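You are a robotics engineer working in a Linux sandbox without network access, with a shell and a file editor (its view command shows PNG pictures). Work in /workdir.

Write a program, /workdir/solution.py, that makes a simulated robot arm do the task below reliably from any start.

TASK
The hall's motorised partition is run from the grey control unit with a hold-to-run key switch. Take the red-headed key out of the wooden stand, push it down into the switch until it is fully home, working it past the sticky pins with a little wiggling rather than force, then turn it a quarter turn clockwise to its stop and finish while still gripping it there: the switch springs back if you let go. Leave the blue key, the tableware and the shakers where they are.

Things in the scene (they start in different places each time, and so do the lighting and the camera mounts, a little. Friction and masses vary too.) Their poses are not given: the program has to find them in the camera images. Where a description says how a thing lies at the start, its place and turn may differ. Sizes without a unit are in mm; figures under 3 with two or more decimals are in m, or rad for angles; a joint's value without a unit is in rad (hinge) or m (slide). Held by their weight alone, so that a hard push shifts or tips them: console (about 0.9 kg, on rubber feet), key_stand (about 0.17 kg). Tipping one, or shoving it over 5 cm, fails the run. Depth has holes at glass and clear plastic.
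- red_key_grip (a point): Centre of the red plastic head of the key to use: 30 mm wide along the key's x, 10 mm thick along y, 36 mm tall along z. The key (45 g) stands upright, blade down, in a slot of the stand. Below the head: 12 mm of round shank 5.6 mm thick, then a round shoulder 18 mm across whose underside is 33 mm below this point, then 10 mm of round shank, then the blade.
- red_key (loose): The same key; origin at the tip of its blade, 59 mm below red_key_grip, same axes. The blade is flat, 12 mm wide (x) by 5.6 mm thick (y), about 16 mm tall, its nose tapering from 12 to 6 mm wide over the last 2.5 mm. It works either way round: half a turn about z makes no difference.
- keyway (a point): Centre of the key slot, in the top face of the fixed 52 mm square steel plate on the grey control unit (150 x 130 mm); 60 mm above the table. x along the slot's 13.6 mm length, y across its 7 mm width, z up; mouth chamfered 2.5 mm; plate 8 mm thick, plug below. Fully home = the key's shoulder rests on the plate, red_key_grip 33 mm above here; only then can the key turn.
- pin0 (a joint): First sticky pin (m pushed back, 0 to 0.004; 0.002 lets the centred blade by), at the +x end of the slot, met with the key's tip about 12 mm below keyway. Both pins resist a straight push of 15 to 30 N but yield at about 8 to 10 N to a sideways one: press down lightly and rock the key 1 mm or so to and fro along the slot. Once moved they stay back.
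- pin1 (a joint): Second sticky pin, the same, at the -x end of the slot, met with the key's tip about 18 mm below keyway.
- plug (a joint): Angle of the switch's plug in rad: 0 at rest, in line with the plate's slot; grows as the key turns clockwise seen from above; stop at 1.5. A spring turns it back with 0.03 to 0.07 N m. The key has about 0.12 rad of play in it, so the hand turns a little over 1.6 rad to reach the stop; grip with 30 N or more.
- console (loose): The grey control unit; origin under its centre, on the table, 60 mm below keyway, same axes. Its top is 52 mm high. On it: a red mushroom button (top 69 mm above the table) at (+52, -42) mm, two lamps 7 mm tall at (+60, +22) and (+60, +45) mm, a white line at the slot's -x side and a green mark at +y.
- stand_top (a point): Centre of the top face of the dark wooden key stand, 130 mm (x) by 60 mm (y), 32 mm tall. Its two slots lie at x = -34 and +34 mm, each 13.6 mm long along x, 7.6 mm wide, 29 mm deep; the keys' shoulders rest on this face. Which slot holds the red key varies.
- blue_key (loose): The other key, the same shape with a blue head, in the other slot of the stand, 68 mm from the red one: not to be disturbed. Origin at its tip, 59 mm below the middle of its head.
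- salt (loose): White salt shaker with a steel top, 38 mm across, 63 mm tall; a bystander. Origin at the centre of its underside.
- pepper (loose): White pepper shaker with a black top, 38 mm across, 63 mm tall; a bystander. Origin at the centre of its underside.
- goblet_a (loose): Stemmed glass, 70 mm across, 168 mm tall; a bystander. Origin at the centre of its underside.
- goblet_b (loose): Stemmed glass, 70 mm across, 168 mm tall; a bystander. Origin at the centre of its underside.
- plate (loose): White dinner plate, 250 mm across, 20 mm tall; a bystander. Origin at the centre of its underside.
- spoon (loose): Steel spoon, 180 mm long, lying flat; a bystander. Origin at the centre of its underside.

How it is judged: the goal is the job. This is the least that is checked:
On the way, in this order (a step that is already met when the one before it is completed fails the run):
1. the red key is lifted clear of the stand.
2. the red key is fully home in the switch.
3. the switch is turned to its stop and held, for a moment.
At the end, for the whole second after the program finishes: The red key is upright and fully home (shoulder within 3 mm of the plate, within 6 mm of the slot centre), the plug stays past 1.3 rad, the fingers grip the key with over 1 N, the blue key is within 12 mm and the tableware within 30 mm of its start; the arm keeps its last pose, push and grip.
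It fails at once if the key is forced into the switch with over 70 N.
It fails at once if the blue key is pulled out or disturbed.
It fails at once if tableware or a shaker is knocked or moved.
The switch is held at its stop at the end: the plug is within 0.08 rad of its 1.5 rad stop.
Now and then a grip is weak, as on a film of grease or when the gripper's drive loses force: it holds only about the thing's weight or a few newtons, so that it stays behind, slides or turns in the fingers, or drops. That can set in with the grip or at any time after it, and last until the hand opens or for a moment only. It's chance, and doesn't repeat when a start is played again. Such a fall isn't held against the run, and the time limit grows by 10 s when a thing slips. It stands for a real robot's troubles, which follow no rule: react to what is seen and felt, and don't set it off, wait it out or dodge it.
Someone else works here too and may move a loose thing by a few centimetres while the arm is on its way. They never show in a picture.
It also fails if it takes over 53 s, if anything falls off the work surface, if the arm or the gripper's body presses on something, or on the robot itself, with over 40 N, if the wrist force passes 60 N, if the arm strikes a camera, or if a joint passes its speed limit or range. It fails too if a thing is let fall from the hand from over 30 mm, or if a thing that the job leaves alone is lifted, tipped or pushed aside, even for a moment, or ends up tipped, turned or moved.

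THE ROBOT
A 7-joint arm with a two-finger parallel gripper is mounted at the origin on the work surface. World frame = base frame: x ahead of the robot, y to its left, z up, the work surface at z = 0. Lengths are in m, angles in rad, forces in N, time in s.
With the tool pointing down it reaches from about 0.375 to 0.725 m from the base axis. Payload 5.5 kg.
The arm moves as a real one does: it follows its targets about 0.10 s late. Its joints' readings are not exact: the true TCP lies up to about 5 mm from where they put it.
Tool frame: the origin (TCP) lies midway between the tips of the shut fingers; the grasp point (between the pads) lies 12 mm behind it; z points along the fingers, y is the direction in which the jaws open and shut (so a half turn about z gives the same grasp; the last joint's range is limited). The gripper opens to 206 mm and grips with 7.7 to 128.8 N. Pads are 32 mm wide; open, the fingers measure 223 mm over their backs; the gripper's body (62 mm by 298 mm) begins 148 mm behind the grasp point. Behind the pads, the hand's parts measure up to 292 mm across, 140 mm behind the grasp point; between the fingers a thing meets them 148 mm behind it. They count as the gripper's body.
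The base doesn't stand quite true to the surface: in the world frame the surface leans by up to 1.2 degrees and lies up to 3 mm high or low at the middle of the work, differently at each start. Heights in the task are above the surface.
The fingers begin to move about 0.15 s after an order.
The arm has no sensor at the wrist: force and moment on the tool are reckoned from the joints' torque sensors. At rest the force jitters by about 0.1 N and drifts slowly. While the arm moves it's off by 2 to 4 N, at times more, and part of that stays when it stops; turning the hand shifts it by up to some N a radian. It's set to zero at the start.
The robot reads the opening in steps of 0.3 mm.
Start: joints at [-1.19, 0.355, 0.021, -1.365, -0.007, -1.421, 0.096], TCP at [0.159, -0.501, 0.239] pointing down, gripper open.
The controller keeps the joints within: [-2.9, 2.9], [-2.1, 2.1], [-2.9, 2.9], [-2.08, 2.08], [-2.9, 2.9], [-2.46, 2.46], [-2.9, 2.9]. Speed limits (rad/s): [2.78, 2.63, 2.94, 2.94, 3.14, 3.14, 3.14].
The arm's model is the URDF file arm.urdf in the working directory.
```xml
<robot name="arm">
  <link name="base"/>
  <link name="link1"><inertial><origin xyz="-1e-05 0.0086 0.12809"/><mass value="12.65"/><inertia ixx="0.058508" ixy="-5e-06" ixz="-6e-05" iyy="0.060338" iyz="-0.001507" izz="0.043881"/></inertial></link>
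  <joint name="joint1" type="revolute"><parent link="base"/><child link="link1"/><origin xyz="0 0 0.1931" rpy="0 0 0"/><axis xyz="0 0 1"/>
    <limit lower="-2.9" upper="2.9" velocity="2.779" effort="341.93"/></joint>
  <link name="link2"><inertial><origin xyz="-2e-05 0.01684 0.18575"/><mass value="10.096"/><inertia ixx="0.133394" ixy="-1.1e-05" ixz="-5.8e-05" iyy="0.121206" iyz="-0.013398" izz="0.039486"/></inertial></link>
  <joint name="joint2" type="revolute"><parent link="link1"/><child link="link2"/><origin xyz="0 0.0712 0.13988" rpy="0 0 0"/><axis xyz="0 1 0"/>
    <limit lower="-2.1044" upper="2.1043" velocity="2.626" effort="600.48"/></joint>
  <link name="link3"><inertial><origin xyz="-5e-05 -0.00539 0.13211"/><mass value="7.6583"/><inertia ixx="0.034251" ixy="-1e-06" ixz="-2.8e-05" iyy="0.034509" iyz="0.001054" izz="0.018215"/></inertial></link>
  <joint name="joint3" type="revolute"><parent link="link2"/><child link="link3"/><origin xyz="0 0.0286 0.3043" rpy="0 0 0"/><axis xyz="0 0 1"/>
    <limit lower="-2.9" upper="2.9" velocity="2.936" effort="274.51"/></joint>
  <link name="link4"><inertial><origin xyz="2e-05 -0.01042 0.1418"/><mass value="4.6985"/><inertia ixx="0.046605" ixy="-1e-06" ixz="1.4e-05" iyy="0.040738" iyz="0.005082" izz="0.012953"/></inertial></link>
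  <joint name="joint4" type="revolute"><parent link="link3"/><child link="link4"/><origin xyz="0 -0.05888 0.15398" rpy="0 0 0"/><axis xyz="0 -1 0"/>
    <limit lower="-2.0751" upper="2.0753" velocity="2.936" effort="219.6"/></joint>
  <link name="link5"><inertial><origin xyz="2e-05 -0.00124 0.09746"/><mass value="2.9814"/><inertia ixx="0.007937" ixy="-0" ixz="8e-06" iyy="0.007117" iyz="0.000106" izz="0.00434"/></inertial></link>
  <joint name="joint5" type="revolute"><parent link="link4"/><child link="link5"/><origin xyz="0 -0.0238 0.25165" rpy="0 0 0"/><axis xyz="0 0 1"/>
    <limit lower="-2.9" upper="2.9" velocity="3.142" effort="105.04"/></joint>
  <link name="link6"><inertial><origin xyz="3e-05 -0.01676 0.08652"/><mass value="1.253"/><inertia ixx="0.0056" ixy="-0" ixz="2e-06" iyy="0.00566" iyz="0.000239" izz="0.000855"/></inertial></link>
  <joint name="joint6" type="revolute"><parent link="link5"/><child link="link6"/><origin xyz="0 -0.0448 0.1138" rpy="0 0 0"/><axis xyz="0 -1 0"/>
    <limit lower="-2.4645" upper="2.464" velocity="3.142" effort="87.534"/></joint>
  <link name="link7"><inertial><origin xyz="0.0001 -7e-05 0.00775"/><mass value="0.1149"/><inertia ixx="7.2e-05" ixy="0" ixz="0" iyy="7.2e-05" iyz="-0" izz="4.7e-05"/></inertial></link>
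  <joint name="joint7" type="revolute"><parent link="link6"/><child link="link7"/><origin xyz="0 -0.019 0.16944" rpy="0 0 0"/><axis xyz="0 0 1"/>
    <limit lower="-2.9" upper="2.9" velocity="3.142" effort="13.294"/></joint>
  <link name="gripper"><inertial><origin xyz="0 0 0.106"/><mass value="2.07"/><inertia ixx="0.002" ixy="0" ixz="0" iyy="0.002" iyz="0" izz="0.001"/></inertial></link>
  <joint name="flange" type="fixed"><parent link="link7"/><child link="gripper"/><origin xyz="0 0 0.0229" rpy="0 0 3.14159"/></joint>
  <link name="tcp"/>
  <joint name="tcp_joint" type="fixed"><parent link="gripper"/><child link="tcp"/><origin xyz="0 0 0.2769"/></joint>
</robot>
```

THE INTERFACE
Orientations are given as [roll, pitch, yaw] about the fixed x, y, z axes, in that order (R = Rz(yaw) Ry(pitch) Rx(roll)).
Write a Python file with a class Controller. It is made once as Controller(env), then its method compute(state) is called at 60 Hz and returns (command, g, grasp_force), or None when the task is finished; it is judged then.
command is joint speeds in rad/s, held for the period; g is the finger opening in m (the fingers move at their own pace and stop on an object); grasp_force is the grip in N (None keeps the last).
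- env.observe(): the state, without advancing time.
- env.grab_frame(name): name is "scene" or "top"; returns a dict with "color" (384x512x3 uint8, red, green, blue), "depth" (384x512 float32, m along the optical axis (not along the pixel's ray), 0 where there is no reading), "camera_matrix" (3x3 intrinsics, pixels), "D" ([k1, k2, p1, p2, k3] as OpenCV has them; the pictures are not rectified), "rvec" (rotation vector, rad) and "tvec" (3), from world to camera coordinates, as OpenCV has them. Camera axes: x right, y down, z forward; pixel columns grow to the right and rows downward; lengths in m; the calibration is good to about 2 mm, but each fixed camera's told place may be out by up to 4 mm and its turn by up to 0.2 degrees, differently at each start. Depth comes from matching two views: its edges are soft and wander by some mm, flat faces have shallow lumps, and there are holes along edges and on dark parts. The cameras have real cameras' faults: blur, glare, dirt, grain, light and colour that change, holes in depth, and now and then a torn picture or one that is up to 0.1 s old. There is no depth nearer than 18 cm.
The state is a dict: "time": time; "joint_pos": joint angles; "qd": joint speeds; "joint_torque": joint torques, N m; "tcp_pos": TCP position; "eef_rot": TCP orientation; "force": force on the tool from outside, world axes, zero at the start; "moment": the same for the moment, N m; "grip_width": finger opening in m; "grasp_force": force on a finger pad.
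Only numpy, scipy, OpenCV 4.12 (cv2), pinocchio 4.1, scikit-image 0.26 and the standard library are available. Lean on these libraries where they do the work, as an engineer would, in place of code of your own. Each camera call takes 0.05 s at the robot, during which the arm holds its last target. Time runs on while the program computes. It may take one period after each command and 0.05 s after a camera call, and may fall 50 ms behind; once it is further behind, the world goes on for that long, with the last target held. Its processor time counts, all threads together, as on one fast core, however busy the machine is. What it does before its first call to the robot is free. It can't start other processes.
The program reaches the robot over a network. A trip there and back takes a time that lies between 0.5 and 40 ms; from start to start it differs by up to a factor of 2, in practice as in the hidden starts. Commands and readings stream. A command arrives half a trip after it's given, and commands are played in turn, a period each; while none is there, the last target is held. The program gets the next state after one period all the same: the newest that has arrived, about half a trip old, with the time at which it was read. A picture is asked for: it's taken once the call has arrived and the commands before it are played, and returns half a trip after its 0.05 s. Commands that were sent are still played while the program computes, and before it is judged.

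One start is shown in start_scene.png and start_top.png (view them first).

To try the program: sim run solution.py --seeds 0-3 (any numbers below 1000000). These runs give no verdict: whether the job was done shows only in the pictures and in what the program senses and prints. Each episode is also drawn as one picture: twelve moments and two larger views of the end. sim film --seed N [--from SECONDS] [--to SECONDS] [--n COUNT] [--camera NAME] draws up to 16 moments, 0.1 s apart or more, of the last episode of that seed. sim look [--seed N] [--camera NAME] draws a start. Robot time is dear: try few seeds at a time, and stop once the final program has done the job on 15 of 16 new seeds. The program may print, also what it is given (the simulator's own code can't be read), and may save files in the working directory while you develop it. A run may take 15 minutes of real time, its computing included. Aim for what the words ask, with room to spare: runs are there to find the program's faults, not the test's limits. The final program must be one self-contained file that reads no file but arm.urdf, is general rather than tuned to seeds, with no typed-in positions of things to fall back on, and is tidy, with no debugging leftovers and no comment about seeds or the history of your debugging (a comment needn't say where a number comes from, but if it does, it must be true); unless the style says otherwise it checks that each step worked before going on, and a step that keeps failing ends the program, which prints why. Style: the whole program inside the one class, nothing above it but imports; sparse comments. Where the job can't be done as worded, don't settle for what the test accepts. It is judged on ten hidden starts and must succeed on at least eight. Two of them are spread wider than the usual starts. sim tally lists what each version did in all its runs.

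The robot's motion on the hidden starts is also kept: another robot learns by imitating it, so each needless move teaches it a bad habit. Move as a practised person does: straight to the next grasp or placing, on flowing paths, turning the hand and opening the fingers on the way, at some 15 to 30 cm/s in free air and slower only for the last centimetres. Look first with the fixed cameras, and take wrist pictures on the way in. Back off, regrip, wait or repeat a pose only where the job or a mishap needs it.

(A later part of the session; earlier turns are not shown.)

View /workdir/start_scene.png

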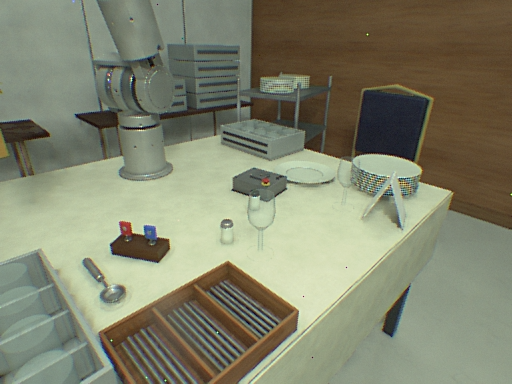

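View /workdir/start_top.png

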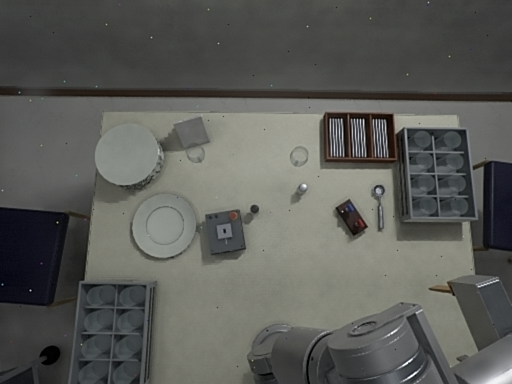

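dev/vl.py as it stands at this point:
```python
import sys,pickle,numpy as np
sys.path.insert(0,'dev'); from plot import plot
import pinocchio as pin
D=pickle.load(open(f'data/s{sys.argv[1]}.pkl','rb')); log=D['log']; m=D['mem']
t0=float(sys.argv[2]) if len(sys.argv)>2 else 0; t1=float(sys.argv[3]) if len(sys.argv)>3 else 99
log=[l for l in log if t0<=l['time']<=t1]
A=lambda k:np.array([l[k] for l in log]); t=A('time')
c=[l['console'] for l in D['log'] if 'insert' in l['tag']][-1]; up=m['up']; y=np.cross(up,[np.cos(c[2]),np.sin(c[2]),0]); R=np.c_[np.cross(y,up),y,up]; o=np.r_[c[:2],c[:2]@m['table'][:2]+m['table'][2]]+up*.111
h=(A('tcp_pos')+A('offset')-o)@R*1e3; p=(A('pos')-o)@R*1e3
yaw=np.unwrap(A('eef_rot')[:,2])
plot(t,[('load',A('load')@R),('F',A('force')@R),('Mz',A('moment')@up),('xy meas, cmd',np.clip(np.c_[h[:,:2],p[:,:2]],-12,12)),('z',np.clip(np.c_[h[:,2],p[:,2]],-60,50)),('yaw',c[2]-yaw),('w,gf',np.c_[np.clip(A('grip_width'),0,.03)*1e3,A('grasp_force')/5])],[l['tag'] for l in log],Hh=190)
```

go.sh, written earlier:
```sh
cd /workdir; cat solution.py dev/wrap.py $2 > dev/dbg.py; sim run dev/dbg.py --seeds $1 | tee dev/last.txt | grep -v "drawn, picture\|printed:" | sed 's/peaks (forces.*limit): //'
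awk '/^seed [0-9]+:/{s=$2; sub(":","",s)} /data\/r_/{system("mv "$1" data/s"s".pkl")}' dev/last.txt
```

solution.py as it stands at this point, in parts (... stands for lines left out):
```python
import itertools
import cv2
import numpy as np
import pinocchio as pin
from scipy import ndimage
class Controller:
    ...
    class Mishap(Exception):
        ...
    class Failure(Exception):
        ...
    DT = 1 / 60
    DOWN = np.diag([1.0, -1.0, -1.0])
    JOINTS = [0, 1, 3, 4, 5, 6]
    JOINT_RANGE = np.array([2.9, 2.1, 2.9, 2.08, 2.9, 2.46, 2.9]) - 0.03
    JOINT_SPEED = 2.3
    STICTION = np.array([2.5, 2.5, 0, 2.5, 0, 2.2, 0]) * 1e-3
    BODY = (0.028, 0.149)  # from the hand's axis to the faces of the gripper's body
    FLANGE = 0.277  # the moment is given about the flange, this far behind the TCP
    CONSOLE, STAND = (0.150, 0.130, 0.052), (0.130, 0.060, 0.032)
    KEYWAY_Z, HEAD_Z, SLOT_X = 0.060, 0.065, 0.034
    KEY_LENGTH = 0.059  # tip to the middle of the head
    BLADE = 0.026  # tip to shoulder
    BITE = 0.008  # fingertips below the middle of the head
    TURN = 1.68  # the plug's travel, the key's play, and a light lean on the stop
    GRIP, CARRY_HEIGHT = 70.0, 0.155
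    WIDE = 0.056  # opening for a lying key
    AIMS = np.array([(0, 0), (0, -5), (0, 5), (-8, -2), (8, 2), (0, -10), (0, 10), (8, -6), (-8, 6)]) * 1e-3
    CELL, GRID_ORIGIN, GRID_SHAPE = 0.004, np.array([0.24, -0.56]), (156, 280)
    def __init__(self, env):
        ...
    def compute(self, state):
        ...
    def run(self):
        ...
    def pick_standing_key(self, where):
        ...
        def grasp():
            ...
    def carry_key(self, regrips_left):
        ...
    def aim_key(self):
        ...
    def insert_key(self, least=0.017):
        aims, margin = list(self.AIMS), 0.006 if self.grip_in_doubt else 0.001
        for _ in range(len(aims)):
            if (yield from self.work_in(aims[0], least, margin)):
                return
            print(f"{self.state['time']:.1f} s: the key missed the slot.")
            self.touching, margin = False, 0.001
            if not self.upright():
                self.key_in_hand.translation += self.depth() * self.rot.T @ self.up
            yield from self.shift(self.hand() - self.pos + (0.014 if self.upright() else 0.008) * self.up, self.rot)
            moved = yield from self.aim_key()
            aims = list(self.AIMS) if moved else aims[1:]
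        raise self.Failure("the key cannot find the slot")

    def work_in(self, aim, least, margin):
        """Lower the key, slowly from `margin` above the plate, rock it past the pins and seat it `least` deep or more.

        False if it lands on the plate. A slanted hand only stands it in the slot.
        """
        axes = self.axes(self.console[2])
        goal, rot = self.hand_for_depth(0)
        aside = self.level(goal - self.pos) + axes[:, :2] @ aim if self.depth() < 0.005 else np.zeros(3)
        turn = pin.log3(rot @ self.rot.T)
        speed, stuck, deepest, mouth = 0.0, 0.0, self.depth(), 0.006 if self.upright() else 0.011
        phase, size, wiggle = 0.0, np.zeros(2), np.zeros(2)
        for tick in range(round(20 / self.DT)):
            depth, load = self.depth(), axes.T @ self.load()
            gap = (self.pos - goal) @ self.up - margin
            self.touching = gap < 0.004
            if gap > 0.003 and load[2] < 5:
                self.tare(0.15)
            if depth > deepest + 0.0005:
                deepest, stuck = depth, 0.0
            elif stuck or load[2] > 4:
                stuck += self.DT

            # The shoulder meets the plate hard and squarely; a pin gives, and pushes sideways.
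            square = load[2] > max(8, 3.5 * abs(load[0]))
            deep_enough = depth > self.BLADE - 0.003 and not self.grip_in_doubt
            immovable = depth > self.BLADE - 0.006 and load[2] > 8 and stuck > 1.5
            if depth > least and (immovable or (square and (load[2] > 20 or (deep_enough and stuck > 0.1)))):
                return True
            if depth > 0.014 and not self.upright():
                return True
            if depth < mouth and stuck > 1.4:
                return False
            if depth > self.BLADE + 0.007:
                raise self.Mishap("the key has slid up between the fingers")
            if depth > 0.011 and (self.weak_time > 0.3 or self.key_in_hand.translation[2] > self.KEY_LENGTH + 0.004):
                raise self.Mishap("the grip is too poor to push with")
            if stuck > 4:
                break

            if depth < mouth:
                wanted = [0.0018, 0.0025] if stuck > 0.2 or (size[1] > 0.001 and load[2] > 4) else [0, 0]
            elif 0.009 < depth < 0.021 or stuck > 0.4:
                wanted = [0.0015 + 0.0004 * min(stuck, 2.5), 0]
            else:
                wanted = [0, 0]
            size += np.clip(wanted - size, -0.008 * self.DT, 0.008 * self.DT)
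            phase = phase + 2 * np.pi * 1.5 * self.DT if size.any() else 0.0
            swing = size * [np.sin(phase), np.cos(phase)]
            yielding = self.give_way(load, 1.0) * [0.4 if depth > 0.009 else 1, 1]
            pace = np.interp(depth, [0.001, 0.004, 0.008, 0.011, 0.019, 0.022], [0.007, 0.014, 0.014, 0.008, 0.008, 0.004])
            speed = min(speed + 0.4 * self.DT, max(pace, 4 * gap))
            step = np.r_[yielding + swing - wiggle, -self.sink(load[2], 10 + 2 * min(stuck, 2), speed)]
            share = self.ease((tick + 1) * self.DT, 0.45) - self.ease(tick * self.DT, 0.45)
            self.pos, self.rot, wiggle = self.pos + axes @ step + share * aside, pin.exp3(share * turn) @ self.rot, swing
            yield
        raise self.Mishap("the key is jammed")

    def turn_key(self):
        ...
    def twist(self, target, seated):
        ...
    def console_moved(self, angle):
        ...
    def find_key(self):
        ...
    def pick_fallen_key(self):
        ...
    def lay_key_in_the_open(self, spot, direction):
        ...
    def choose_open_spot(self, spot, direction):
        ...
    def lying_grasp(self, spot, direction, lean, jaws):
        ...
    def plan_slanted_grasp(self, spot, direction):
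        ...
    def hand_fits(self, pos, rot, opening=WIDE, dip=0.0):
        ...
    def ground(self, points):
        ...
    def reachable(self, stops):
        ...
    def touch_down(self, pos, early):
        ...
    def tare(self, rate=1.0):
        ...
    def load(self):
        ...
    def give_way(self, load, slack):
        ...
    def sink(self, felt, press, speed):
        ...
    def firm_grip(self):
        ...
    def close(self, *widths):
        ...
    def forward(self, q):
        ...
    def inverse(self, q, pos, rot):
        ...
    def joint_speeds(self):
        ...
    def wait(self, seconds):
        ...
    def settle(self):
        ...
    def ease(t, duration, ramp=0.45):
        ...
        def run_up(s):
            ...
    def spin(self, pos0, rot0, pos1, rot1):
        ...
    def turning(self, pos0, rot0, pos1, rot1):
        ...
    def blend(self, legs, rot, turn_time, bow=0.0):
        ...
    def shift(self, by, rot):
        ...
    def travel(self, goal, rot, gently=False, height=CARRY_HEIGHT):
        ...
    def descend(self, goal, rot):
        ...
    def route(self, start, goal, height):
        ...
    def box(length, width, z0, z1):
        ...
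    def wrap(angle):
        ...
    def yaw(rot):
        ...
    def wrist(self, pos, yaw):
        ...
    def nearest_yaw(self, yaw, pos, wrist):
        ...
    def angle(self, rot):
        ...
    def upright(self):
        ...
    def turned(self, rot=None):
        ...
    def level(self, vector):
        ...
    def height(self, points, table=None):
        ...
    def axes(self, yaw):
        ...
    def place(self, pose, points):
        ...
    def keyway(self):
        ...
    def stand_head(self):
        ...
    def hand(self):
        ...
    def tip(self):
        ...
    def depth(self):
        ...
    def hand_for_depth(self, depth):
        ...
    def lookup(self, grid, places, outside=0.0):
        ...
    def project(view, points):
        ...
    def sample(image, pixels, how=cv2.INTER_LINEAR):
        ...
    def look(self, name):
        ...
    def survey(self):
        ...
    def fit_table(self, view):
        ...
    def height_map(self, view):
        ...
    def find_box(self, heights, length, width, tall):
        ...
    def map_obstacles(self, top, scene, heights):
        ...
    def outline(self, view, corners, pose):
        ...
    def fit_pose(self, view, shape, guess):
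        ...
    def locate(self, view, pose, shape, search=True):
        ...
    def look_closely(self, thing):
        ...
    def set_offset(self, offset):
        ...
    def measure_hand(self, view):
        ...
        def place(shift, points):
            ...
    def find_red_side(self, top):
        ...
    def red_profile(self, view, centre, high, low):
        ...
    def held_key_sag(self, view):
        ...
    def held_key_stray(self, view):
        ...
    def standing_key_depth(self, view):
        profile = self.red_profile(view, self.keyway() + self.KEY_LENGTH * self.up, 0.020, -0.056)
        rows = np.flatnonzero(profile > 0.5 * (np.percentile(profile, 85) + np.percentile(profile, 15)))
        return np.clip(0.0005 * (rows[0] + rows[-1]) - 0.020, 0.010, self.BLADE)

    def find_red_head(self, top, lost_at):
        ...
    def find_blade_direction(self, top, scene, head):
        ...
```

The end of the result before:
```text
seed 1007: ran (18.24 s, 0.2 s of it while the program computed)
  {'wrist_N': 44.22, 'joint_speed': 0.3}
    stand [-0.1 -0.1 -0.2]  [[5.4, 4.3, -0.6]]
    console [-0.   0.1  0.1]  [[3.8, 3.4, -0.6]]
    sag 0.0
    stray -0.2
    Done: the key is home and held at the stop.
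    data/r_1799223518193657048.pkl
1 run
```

```bash
cd /workdir && python - <<'E'
import cv2,numpy as np
a=cv2.imread('pics/film_75_1007.png'); b=cv2.imread('pics/part_3_1007.png'); print(a.shape,b.shape)
big=cv2.resize(a[830:930,850:950],None,fx=8,fy=8,interpolation=cv2.INTER_CUBIC)
t=[]
for i in range(16):
    r,c=divmod(i,4); f=b[r*225:(r+1)*225,c*300:(c+1)*300]
    x,y=(118,130) if i<6 else (147,100)
    t.append(cv2.resize(f[y-20:y+20,x-20:x+20],None,fx=5,fy=5,interpolation=cv2.INTER_CUBIC))
cv2.imwrite('pics/y.png',np.hstack([big,np.vstack([np.hstack(t[i:i+4]) for i in range(0,16,4)])]))
E
```

View /workdir/pics/y.png

View /workdir/pics/z.png

View /workdir/pics/p.png

```text
(1125, 1200, 3) (900, 1200, 3)
```

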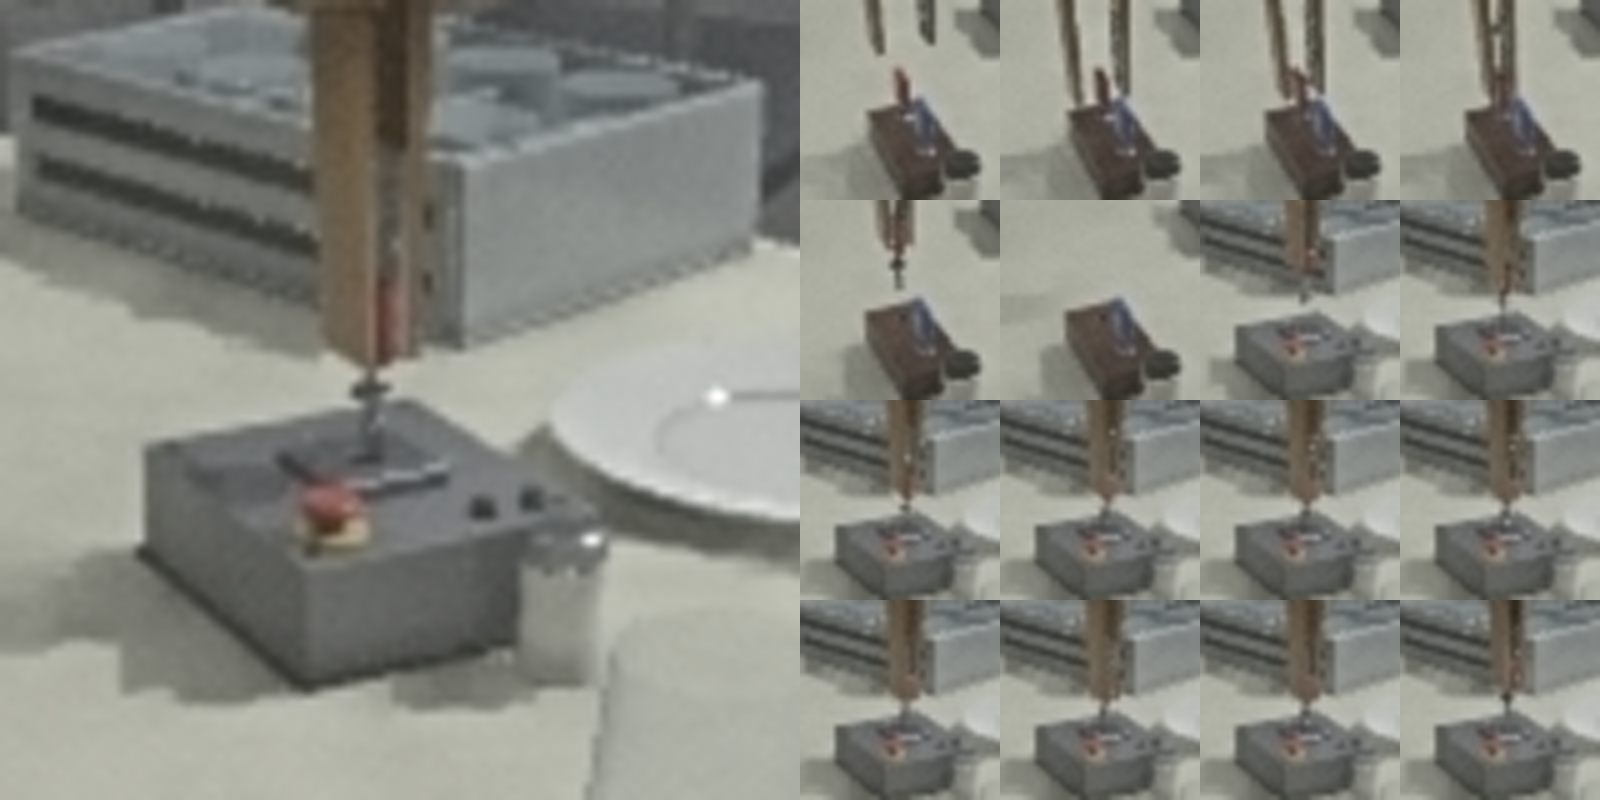

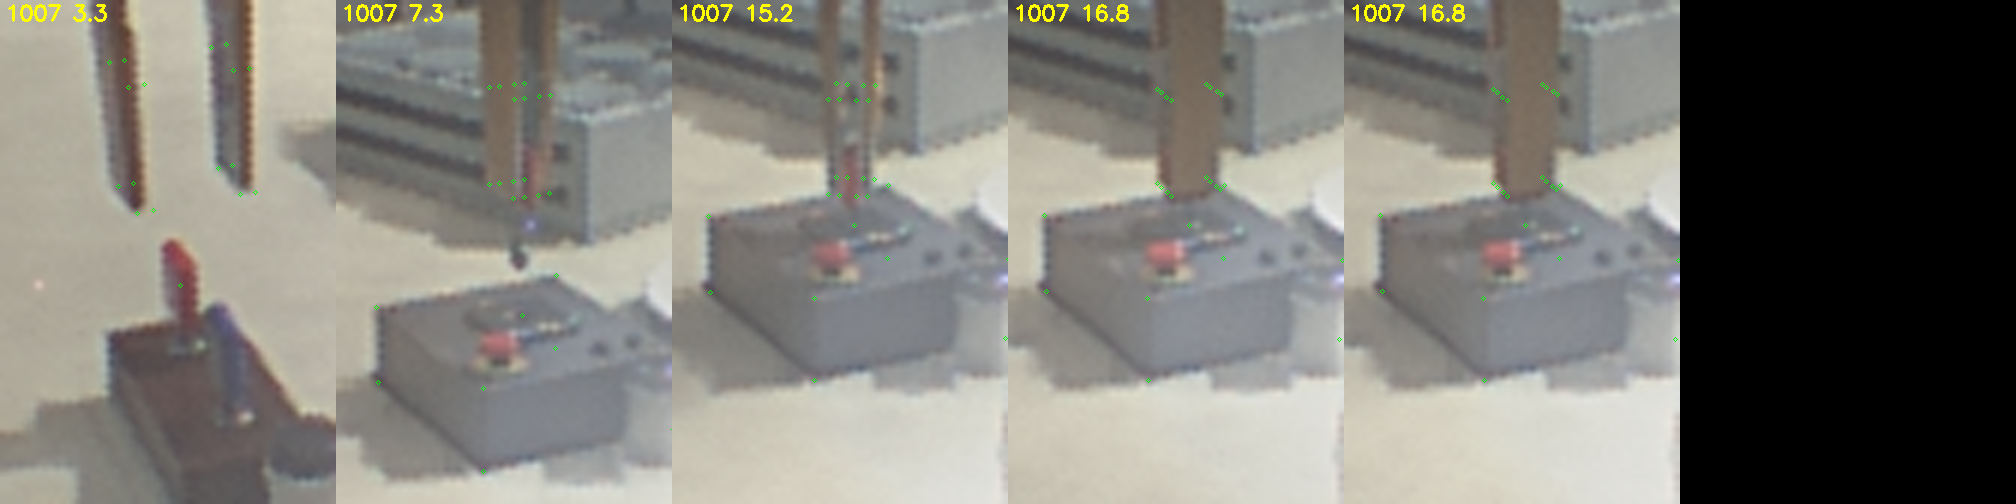

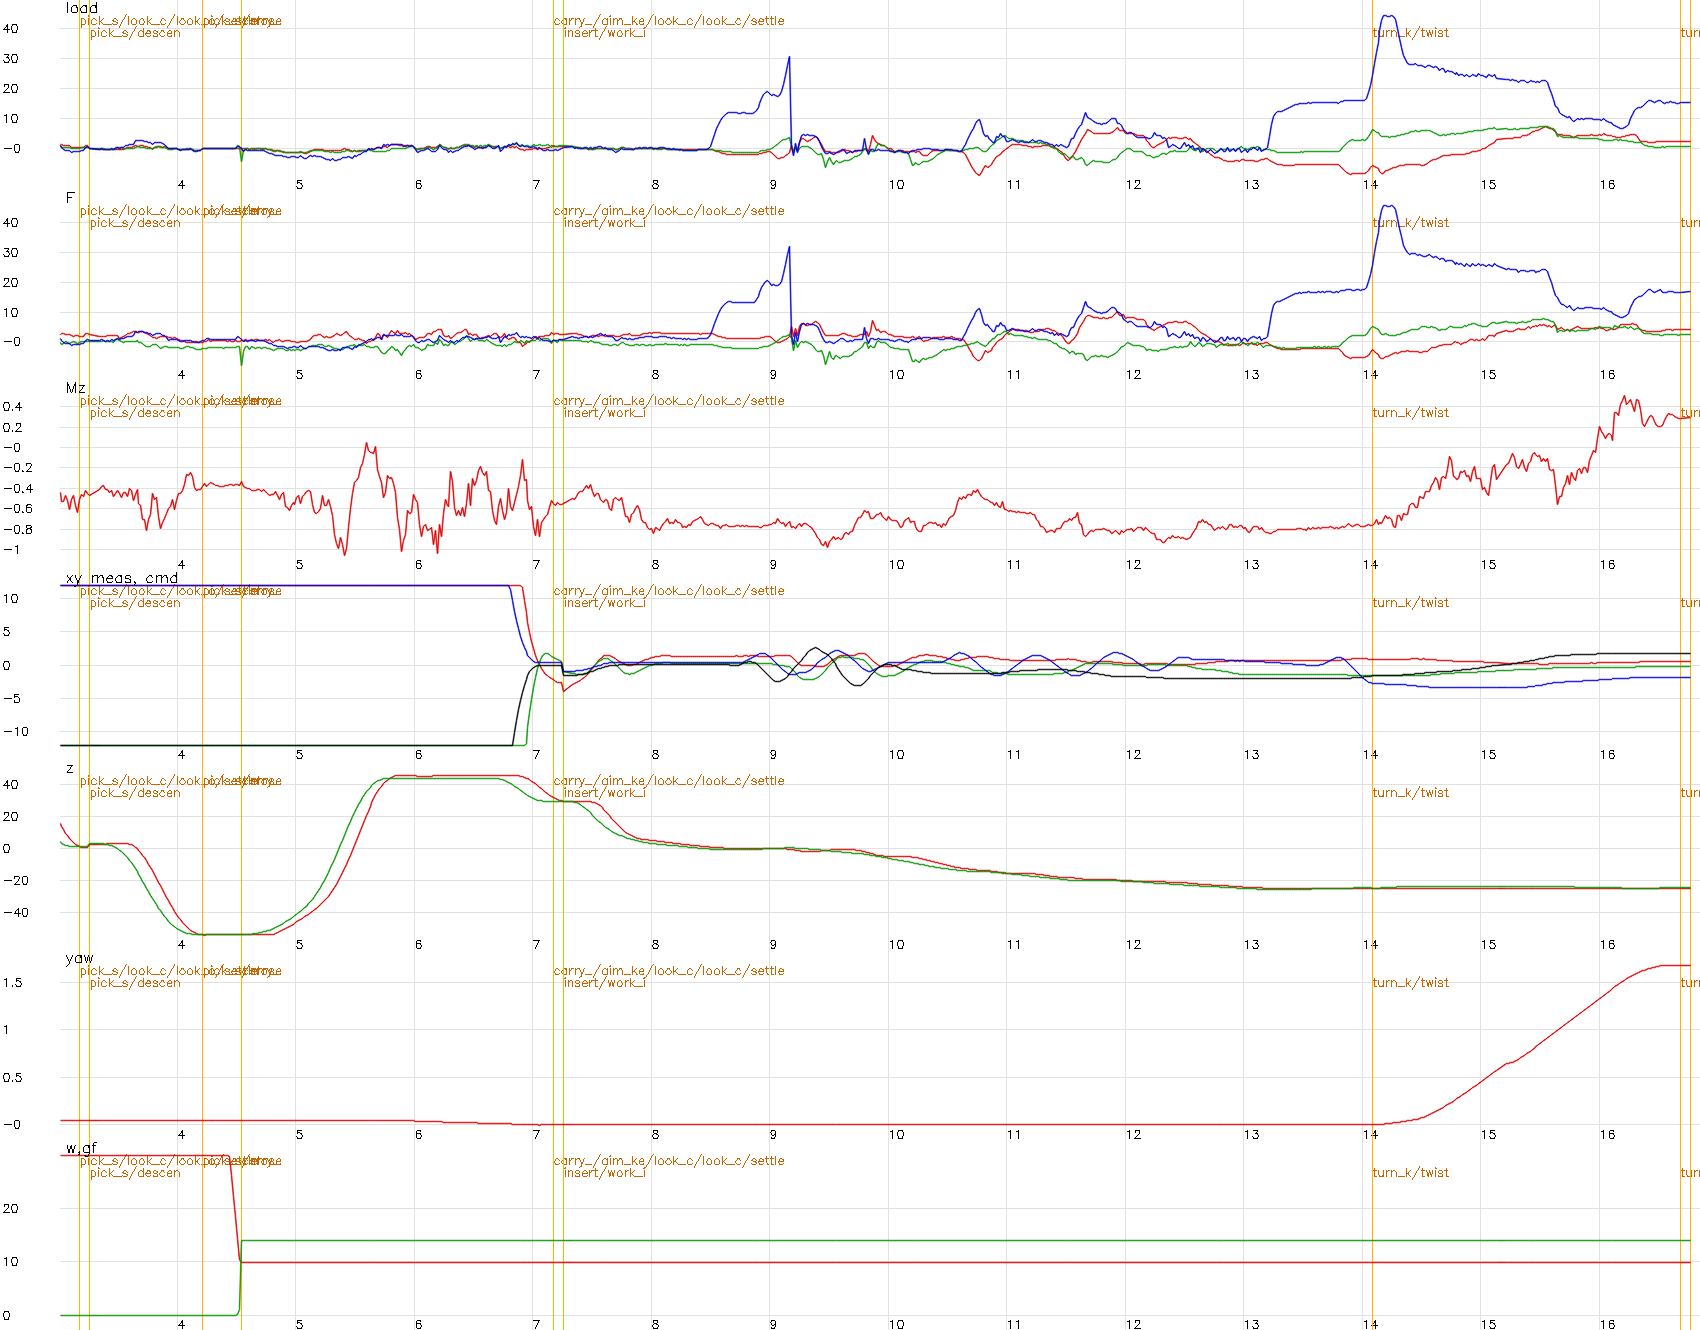

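```bash
cd /workdir && sim film --seed 1007 --from 3.6 --to 15 --n 16 && python - <<'E'
import cv2,numpy as np,glob,os
a=cv2.imread('pics/film_75_1007.png'); b=cv2.imread('pics/part_3_1007.png'); c=cv2.imread(max(glob.glob('pics/part_*_1007.png'),key=os.path.getmtime))
def row(b,idx):
    t=[]
    for i in idx:
        r,c=divmod(i,4); f=b[r*225:(r+1)*225,c*300:(c+1)*300]
        im=cv2.resize(f[50:120,137:158],None,fx=8,fy=6,interpolation=cv2.INTER_CUBIC); t.append(im)
    return np.hstack(t)
cv2.imwrite('pics/y.png',np.vstack([row(b,range(6,16)),row(a,range(2,12)),row(c,range(5,15))]))
E
```

View /workdir/pics/y.png

```text
picture: /workdir/pics/part_4_1007.png
```

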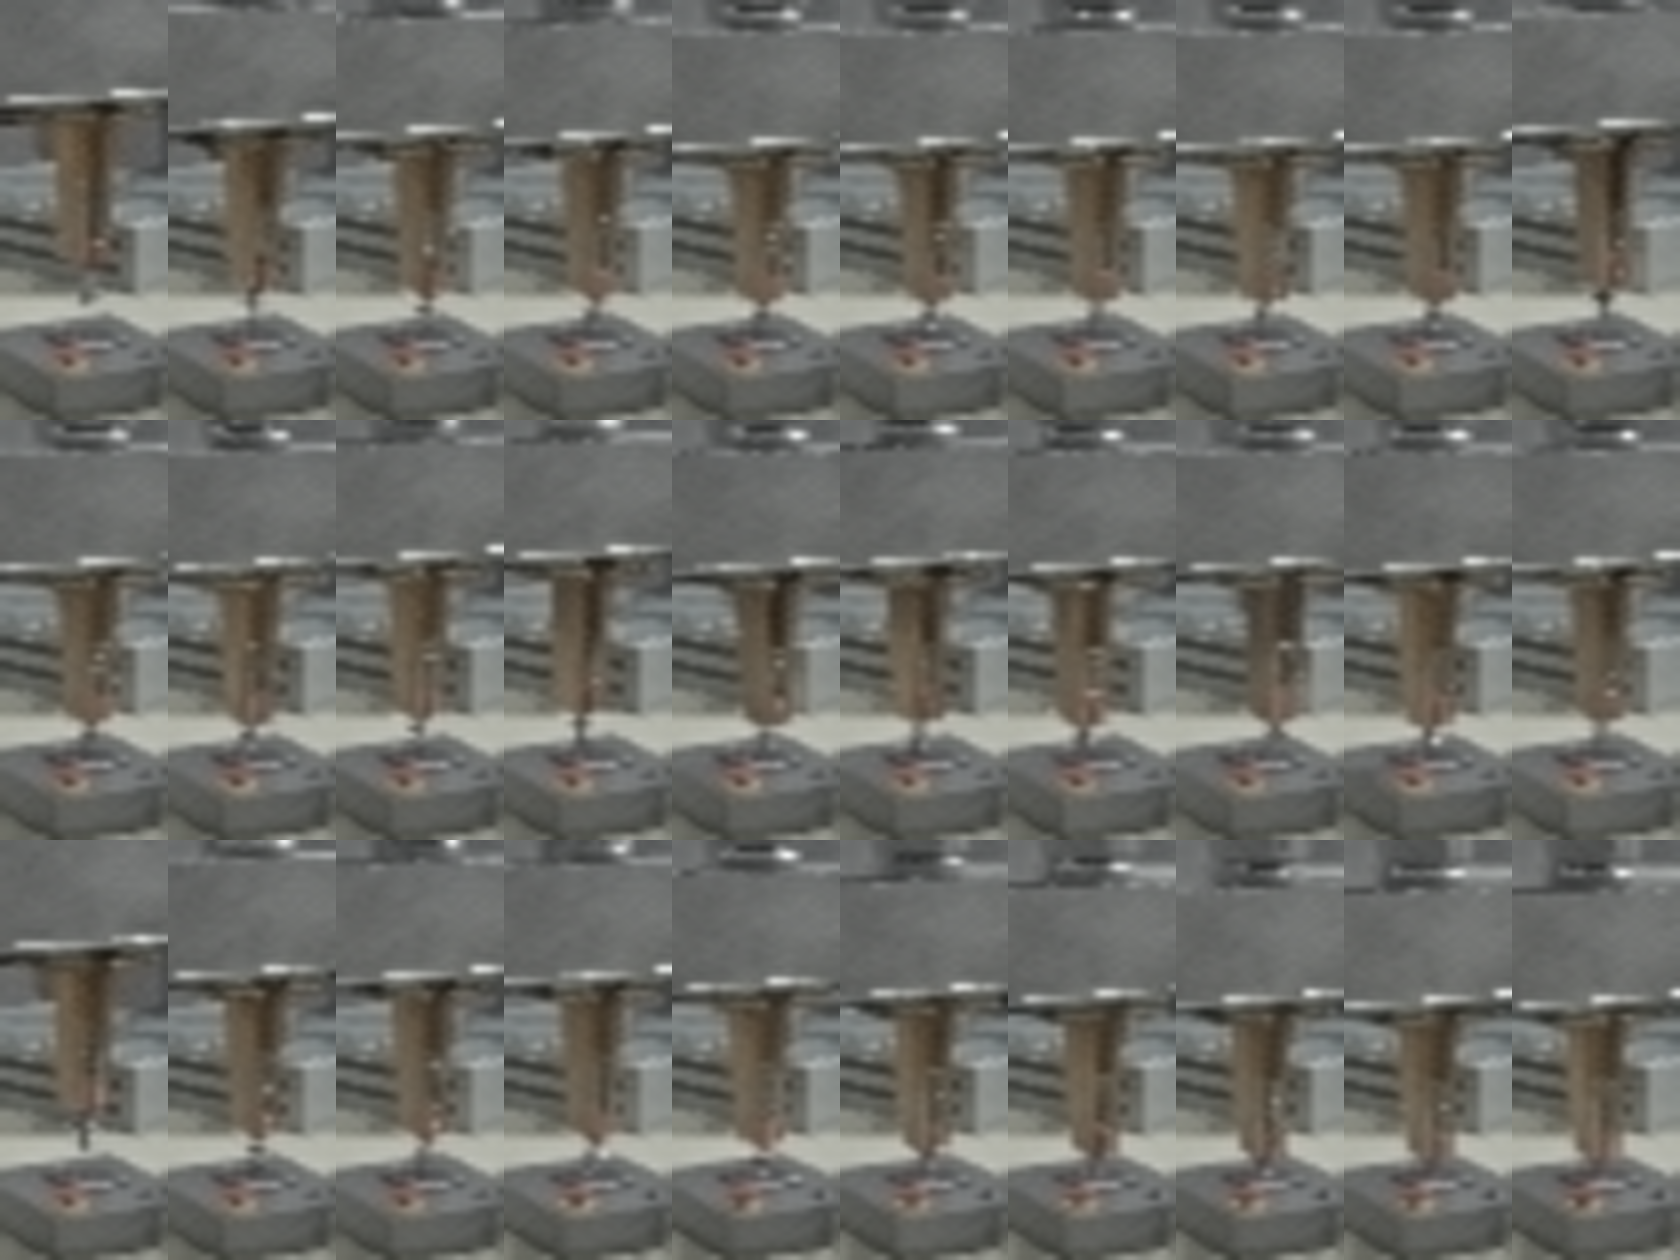

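```bash
cd /workdir && python dev/sum.py 1007; python dev/vl.py 1007 8 12; python - <<'E'
import pickle,glob,numpy as np,os
np.set_printoptions(precision=1,suppress=True,linewidth=220)
for f in sorted(glob.glob('data/s*.pkl'),key=os.path.getmtime):
    L=[l for l in pickle.load(open(f,'rb'))['log']]
    ins=[l for l in L if l['tag'].startswith('insert/work') and l['rot'][2,2]<-.99]
    if not ins: continue
    d=np.array([l['depth'] for l in ins])*1e3; F=np.array([l['load'] for l in ins]); t=np.array([l['time'] for l in ins])
    m=d<6
    stall=max([t[(d>a)&(d<a+.7)].size/60 for a in np.arange(7,17,.25)])
    if m.any(): print(f,'mouth Fz %.0f at %.1f'%(F[m,2].max(),d[m][F[m,2].argmax()]),'time>4N %.1f'%((F[m,2]>4).sum()/60),'longest stall 7-17: %.1f'%stall, 'first pin at %.1f'%d[~m][np.argmax(F[~m,2]>5)])
E
```

View /workdir/pics/p.png

```text
1007 lift dev [1.3 0.7] in xy [  0.9  -1.6 -25.3] kih [-0.4  0.  50.6] end [  0.6  -0.2 -25.2] Fmax [ 8.7  6.3 30.7] T ins 6.8 tot 16.8 moved con [-0.3  0.7 -0.5] stand [ 0.3 -1.7  1.3] turn 1.675 Fturn [ 9.1  7.9 44.4] [ 2.4  0.  15.5] gf min 70
data/s2.pkl mouth Fz 1 at -26.8 time>4N 0.0 longest stall 7-17: 0.4 first pin at 21.0
data/s0.pkl mouth Fz 2 at 2.5 time>4N 0.0 longest stall 7-17: 0.2 first pin at 13.9
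data/s4.pkl mouth Fz 1 at -29.4 time>4N 0.0 longest stall 7-17: 0.2 first pin at 14.2
data/s7.pkl mouth Fz 3 at 2.7 time>4N 0.0 longest stall 7-17: 0.4 first pin at 13.8
data/s5.pkl mouth Fz 8 at 2.2 time>4N 0.1 longest stall 7-17: 0.3 first pin at 13.5
data/s1.pkl mouth Fz 3 at 3.5 time>4N 0.0 longest stall 7-17: 0.4 first pin at 15.7
data/s8.pkl mouth Fz 38 at -1.3 time>4N 1.6 longest stall 7-17: 0.3 first pin at 11.8
data/s6.pkl mouth Fz 2 at 4.1 time>4N 0.0 longest stall 7-17: 0.3 first pin at 8.7
data/s3.pkl mouth Fz 25 at -0.3 time>4N 2.2 longest stall 7-17: 0.6 first pin at 13.5
data/s9.pkl mouth Fz 0 at -30.5 time>4N 0.0 longest stall 7-17: 0.0 first pin at 22.3
data/s16.pkl mouth Fz 17 at 3.8 time>4N 0.8 longest stall 7-17: 0.4 first pin at 14.3
data/s17.pkl mouth Fz 7 at 2.5 time>4N 0.1 longest stall 7-17: 0.1 first pin at 13.5
data/s15.pkl mouth Fz 7 at 4.1 time>4N 0.0 longest stall 7-17: 0.1 first pin at 22.3
data/s20.pkl mouth Fz 1 at 5.6 time>4N 0.0 longest stall 7-17: 0.4 first pin at 12.7
data/s21.pkl mouth Fz 12 at 4.6 time>4N 0.1 longest stall 7-17: 0.2 first pin at 17.0
data/s19.pkl mouth Fz 1 at -26.9 time>4N 0.0 longest stall 7-17: 0.3 first pin at 13.5
data/s18.pkl mouth Fz 32 at 4.0 time>4N 1.2 longest stall 7-17: 0.3 first pin at 14.0
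data/s23.pkl mouth Fz 9 at -1.0 time>4N 0.1 longest stall 7-17: 1.0 first pin at 15.2
data/s22.pkl mouth Fz 9 at 3.0 time>4N 0.1 longest stall 7-17: 0.4 first pin at 13.2
data/s1007.pkl mouth Fz 31 at 0.2 time>4N 0.8 longest stall 7-17: 0.3 first pin at 12.9
```

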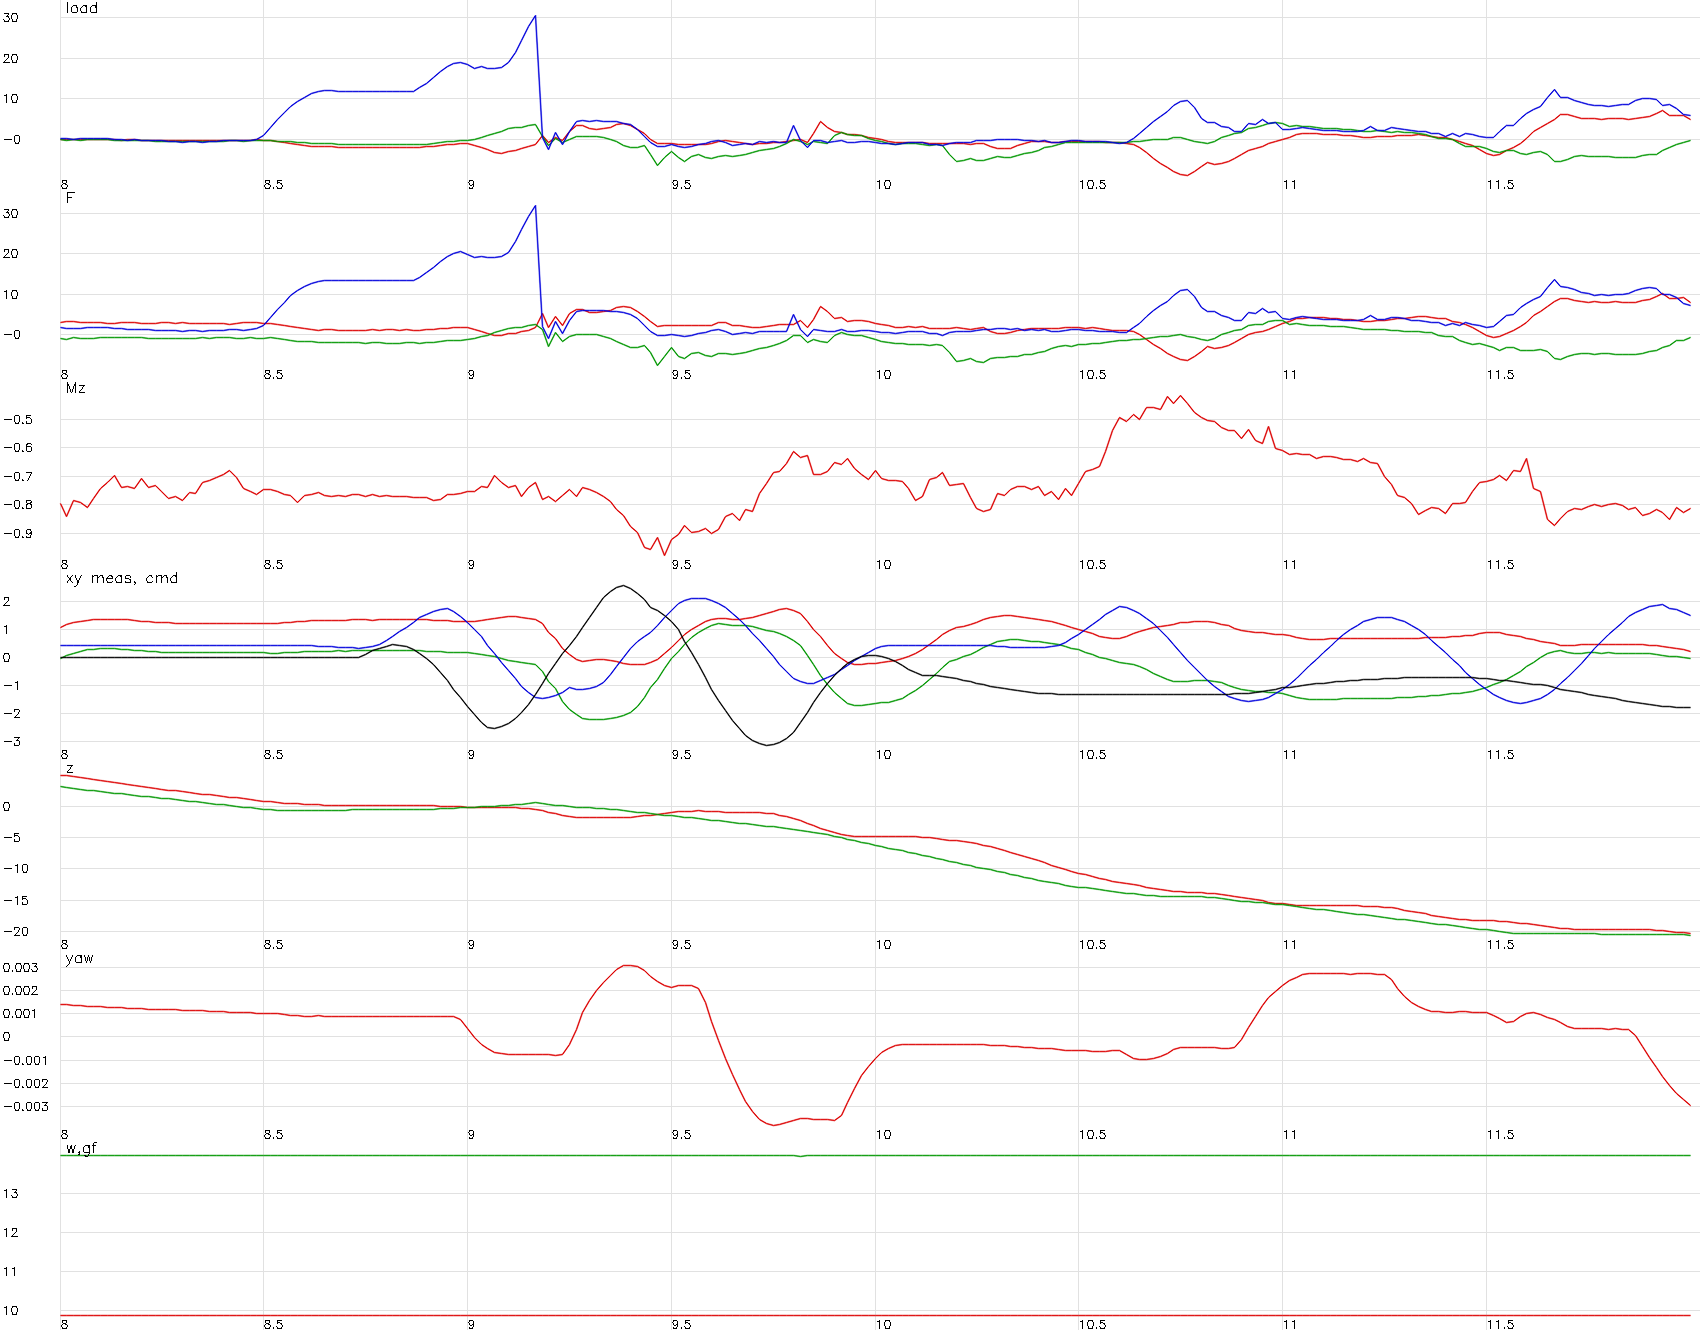

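```bash
cd /workdir && cp solution.py dev/v13.py && python - <<'E'
exec(open('dev/ed.py').read())
rep('''            self.touching, margin = False, 0.001
            if not self.upright():
                self.key_in_hand.translation += self.depth() * self.rot.T @ self.up
''','''            self.touching, margin = False, 0.001
            # The tip is on the plate or its chamfer, which tells how far the key has slid in the fingers.
            slid = max(self.depth() - 0.002, 0) if self.upright() else self.depth()
            self.key_in_hand.translation += slid * self.rot.T @ self.up
            if self.weak_time and self.upright():
                self.holding, self.opening = False, 0.018
                yield from self.wait(0.3)
                yield from self.close(0.010)
''')
rep('''self.depth(), 0.006 if self.upright() else 0.011
''','''self.depth(), 0.010
''')
rep('''            if depth > deepest + 0.0005:
                deepest, stuck = depth, 0.0
''','''            if depth > deepest + 0.0005:
                if self.weak_time and -0.002 < depth < mouth:
                    mouth += depth - deepest  # the key may be sliding up rather than going in
                deepest, stuck = depth, 0.0
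''')
rep('''            if depth < mouth and stuck > 1.4:''','''            if depth < mouth and stuck > 1.6:''')
rep('''wanted = [0.0018, 0.0025] if stuck''','''wanted = [0.0018, 0.0025 + 0.0006 * stuck] if stuck''')
rep('''            elif 0.009 < depth < 0.021 or stuck > 0.4:''','''            elif depth < 0.021 or stuck > 0.4:''')
rep("- 0.020, 0.010, self.BLADE)","- 0.020, 0.0, self.BLADE)")
rep('''        if depth > least and (immovable''','''        if depth > max(least, mouth) and (immovable''')
save()
E
sed -n '/def insert_key/,/def turn_key/p' solution.py
cat > dev/slid.py <<'E'

Logged = Controller
class Controller(Logged):
    def work_in(s, aim, least, margin):
        if not hasattr(s,'once'):
            s.once=True; s.key_in_hand.translation[2]+=0.007
            s.err=[(0,.003),(0,-.007),(.007,.002)][int(s.stand[0]*1e3)%3]; print('err',s.err)
        return (yield from Logged.work_in(s, aim+s.err, least, margin))
LIMIT=45
E
bash dev/go.sh 1007,24,25 dev/slid.py; python dev/sum.py 1007 24 25
```

```text
    def insert_key(self, least=0.017):
        aims, margin = list(self.AIMS), 0.006 if self.grip_in_doubt else 0.001
        for _ in range(len(aims)):
            if (yield from self.work_in(aims[0], least, margin)):
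                return
            print(f"{self.state['time']:.1f} s: the key missed the slot.")
            self.touching, margin = False, 0.001
            # The tip is on the plate or its chamfer, which tells how far the key has slid in the fingers.
            slid = max(self.depth() - 0.002, 0) if self.upright() else self.depth()
            self.key_in_hand.translation += slid * self.rot.T @ self.up
            if self.weak_time and self.upright():
                self.holding, self.opening = False, 0.018
                yield from self.wait(0.3)
                yield from self.close(0.010)
            yield from self.shift(self.hand() - self.pos + (0.014 if self.upright() else 0.008) * self.up, self.rot)
            moved = yield from self.aim_key()
            aims = list(self.AIMS) if moved else aims[1:]
        raise self.Failure("the key cannot find the slot")

    def work_in(self, aim, least, margin):
        """Lower the key, slowly from `margin` above the plate, rock it past the pins and seat it `least` deep or more.

        False if it lands on the plate. A slanted hand only stands it in the slot.
        """
        axes = self.axes(self.console[2])
        goal, rot = self.hand_for_depth(0)
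        aside = self.level(goal - self.pos) + axes[:, :2] @ aim if self.depth() < 0.005 else np.zeros(3)
        turn = pin.log3(rot @ self.rot.T)
        speed, stuck, deepest, mouth = 0.0, 0.0, self.depth(), 0.010
        phase, size, wiggle = 0.0, np.zeros(2), np.zeros(2)
        for tick in range(round(20 / self.DT)):
            depth, load = self.depth(), axes.T @ self.load()
            gap = (self.pos - goal) @ self.up - margin
            self.touching = gap < 0.004
            if gap > 0.003 and load[2] < 5:
                self.tare(0.15)
            if depth > deepest + 0.0005:
                if self.weak_time and -0.002 < depth < mouth:
                    mouth += depth - deepest  # the key may be sliding up rather than going in
                deepest, stuck = depth, 0.0
            elif stuck or load[2] > 4:
                stuck += self.DT

            # The shoulder meets the plate hard and squarely; a pin gives, and pushes sideways.
            square = load[2] > max(8, 3.5 * abs(load[0]))
            deep_enough = depth > self.BLADE - 0.003 and not self.grip_in_doubt
            immovable = depth > self.BLADE - 0.006 and load[2] > 8 and stuck > 1.5
            if depth > max(least, mouth) and (immovable or (square and (load[2] > 20 or (deep_enough and stuck > 0.1)))):
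                return True
            if depth > 0.014 and not self.upright():
                return True
            if depth < mouth and stuck > 1.6:
                return False
            if depth > self.BLADE + 0.007:
                raise self.Mishap("the key has slid up between the fingers")
            if depth > 0.011 and (self.weak_time > 0.3 or self.key_in_hand.translation[2] > self.KEY_LENGTH + 0.004):
                raise self.Mishap("the grip is too poor to push with")
            if stuck > 4:
                break

            if depth < mouth:
                wanted = [0.0018, 0.0025 + 0.0006 * stuck] if stuck > 0.2 or (size[1] > 0.001 and load[2] > 4) else [0, 0]
            elif depth < 0.021 or stuck > 0.4:
                wanted = [0.0015 + 0.0004 * min(stuck, 2.5), 0]
            else:
                wanted = [0, 0]
            size += np.clip(wanted - size, -0.008 * self.DT, 0.008 * self.DT)
            phase = phase + 2 * np.pi * 1.5 * self.DT if size.any() else 0.0
            swing = size * [np.sin(phase), np.cos(phase)]
            yielding = self.give_way(load, 1.0) * [0.4 if depth > 0.009 else 1, 1]
            pace = np.interp(depth, [0.001, 0.004, 0.008, 0.011, 0.019, 0.022], [0.007, 0.014, 0.014, 0.008, 0.008, 0.004])
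            speed = min(speed + 0.4 * self.DT, max(pace, 4 * gap))
            step = np.r_[yielding + swing - wiggle, -self.sink(load[2], 10 + 2 * min(stuck, 2), speed)]
            share = self.ease((tick + 1) * self.DT, 0.45) - self.ease(tick * self.DT, 0.45)
            self.pos, self.rot, wiggle = self.pos + axes @ step + share * aside, pin.exp3(share * turn) @ self.rot, swing
            yield
        raise self.Mishap("the key is jammed")

    def turn_key(self):
seed 1007: stopped at 16.63 s: the force at the wrist passed 60 N (16.63 s, 0.22 s of it while the program computed)
  {'wrist_N': 60.93, 'joint_speed': 0.24}
    stand [ 0.1 -0.   0. ]  [[5.4, 4.3, -0.6]]
    console [-0.1  0.1  0. ]  [[3.7, 3.4, -0.6]]
    sag 0.0
    stray -0.1
    err (0, -0.007)
    9.6 s: the grip is too poor to push with; gripping afresh.
    console [-0.1 -0.3  0.1]  [[2.5, 3.3, -0.6]]
seed 24: ran (23.47 s, 0.23 s of it while the program computed)
  {'wrist_N': 45.83, 'joint_speed': 0.3}
    stand [0.  0.1 0.1]  [[3.3, 4.1, -1.4]]
    console [ 0.  -0.1  0.1]  [[0.2, 3.5, -1.4], [0.3, 3.4, -1.4]]
    sag 0.0
    stray 0.3
    err (0, 0.003)
    12.6 s: the key missed the slot.
    console [ 0.  -0.1 -0.3]  [[0.1, 4.1, -1.4]]
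    sag 0.0
    stray -0.7
    Done: the key is home and held at the stop.
    data/r_1799223738124997305.pkl
seed 25: ran (28.41 s, 0.25 s of it while the program computed)
  {'wrist_N': 48.33, 'joint_speed': 0.31}
    stand [-0.1  0.  -0.2]  [[5.3, 0.4, -1.4]]
    console [ 0.2  0.1 -0.2]  [[5.7, 2.1, -1.4]]
    sag 0.0
    stray -3.6
    err (0, -0.007)
    12.0 s: the key missed the slot.
    console [ 0.1 -0.1 -0. ]  [[4.9, -0.0, -1.4]]
    sag 1.0
    stray 2.0
    15.7 s: the key missed the slot.
    console [ 0. -0. -0.]  [[4.8, -1.2, -1.4]]
    sag 0.0
    stray -0.1
    Done: the key is home and held at the stop.
    data/r_1799223744698974978.pkl
3 run
1007 lift dev [1.3 0.7] in xy [  0.9  -1.6 -25.3] kih [-0.4  0.  50.6] end [  0.6  -0.2 -25.2] Fmax [ 8.7  6.3 30.7] T ins 6.8 tot 16.8 moved con [-0.3  0.7 -0.5] stand [ 0.3 -1.7  1.3] turn 1.675 Fturn [ 9.1  7.9 44.4] [ 2.4  0.  15.5] gf min 70
24 lift dev [0.8 0.7] in xy [  2.3  -0.6 -25. ] kih [-0.6 -0.  54.1] end [  2.2  -0.6 -25. ] Fmax [ 6.4  7.4 55.5] T ins 11.8 tot 22.0 moved con [2.8 0.8 0.7] stand [-0.  -0.2 -0.2] turn 1.679 Fturn [ 2.8  2.2 18.4] [-2.8  2.1 18.1] gf min 70
25 lift dev [0.8 1.3] in xy [  0.3  -0.3 -26.2] kih [-1.4  0.  52.5] end [  0.9  -0.2 -26.2] Fmax [ 7.5 11.9 54.7] T ins 17.4 tot 26.9 moved con [ 0.6 -1.7 -0.1] stand [ 0.8 -1.2 -1.3] turn 1.684 Fturn [ 7.3 11.2 22.6] [ 1.5  1.4 17.1] gf min 70
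```

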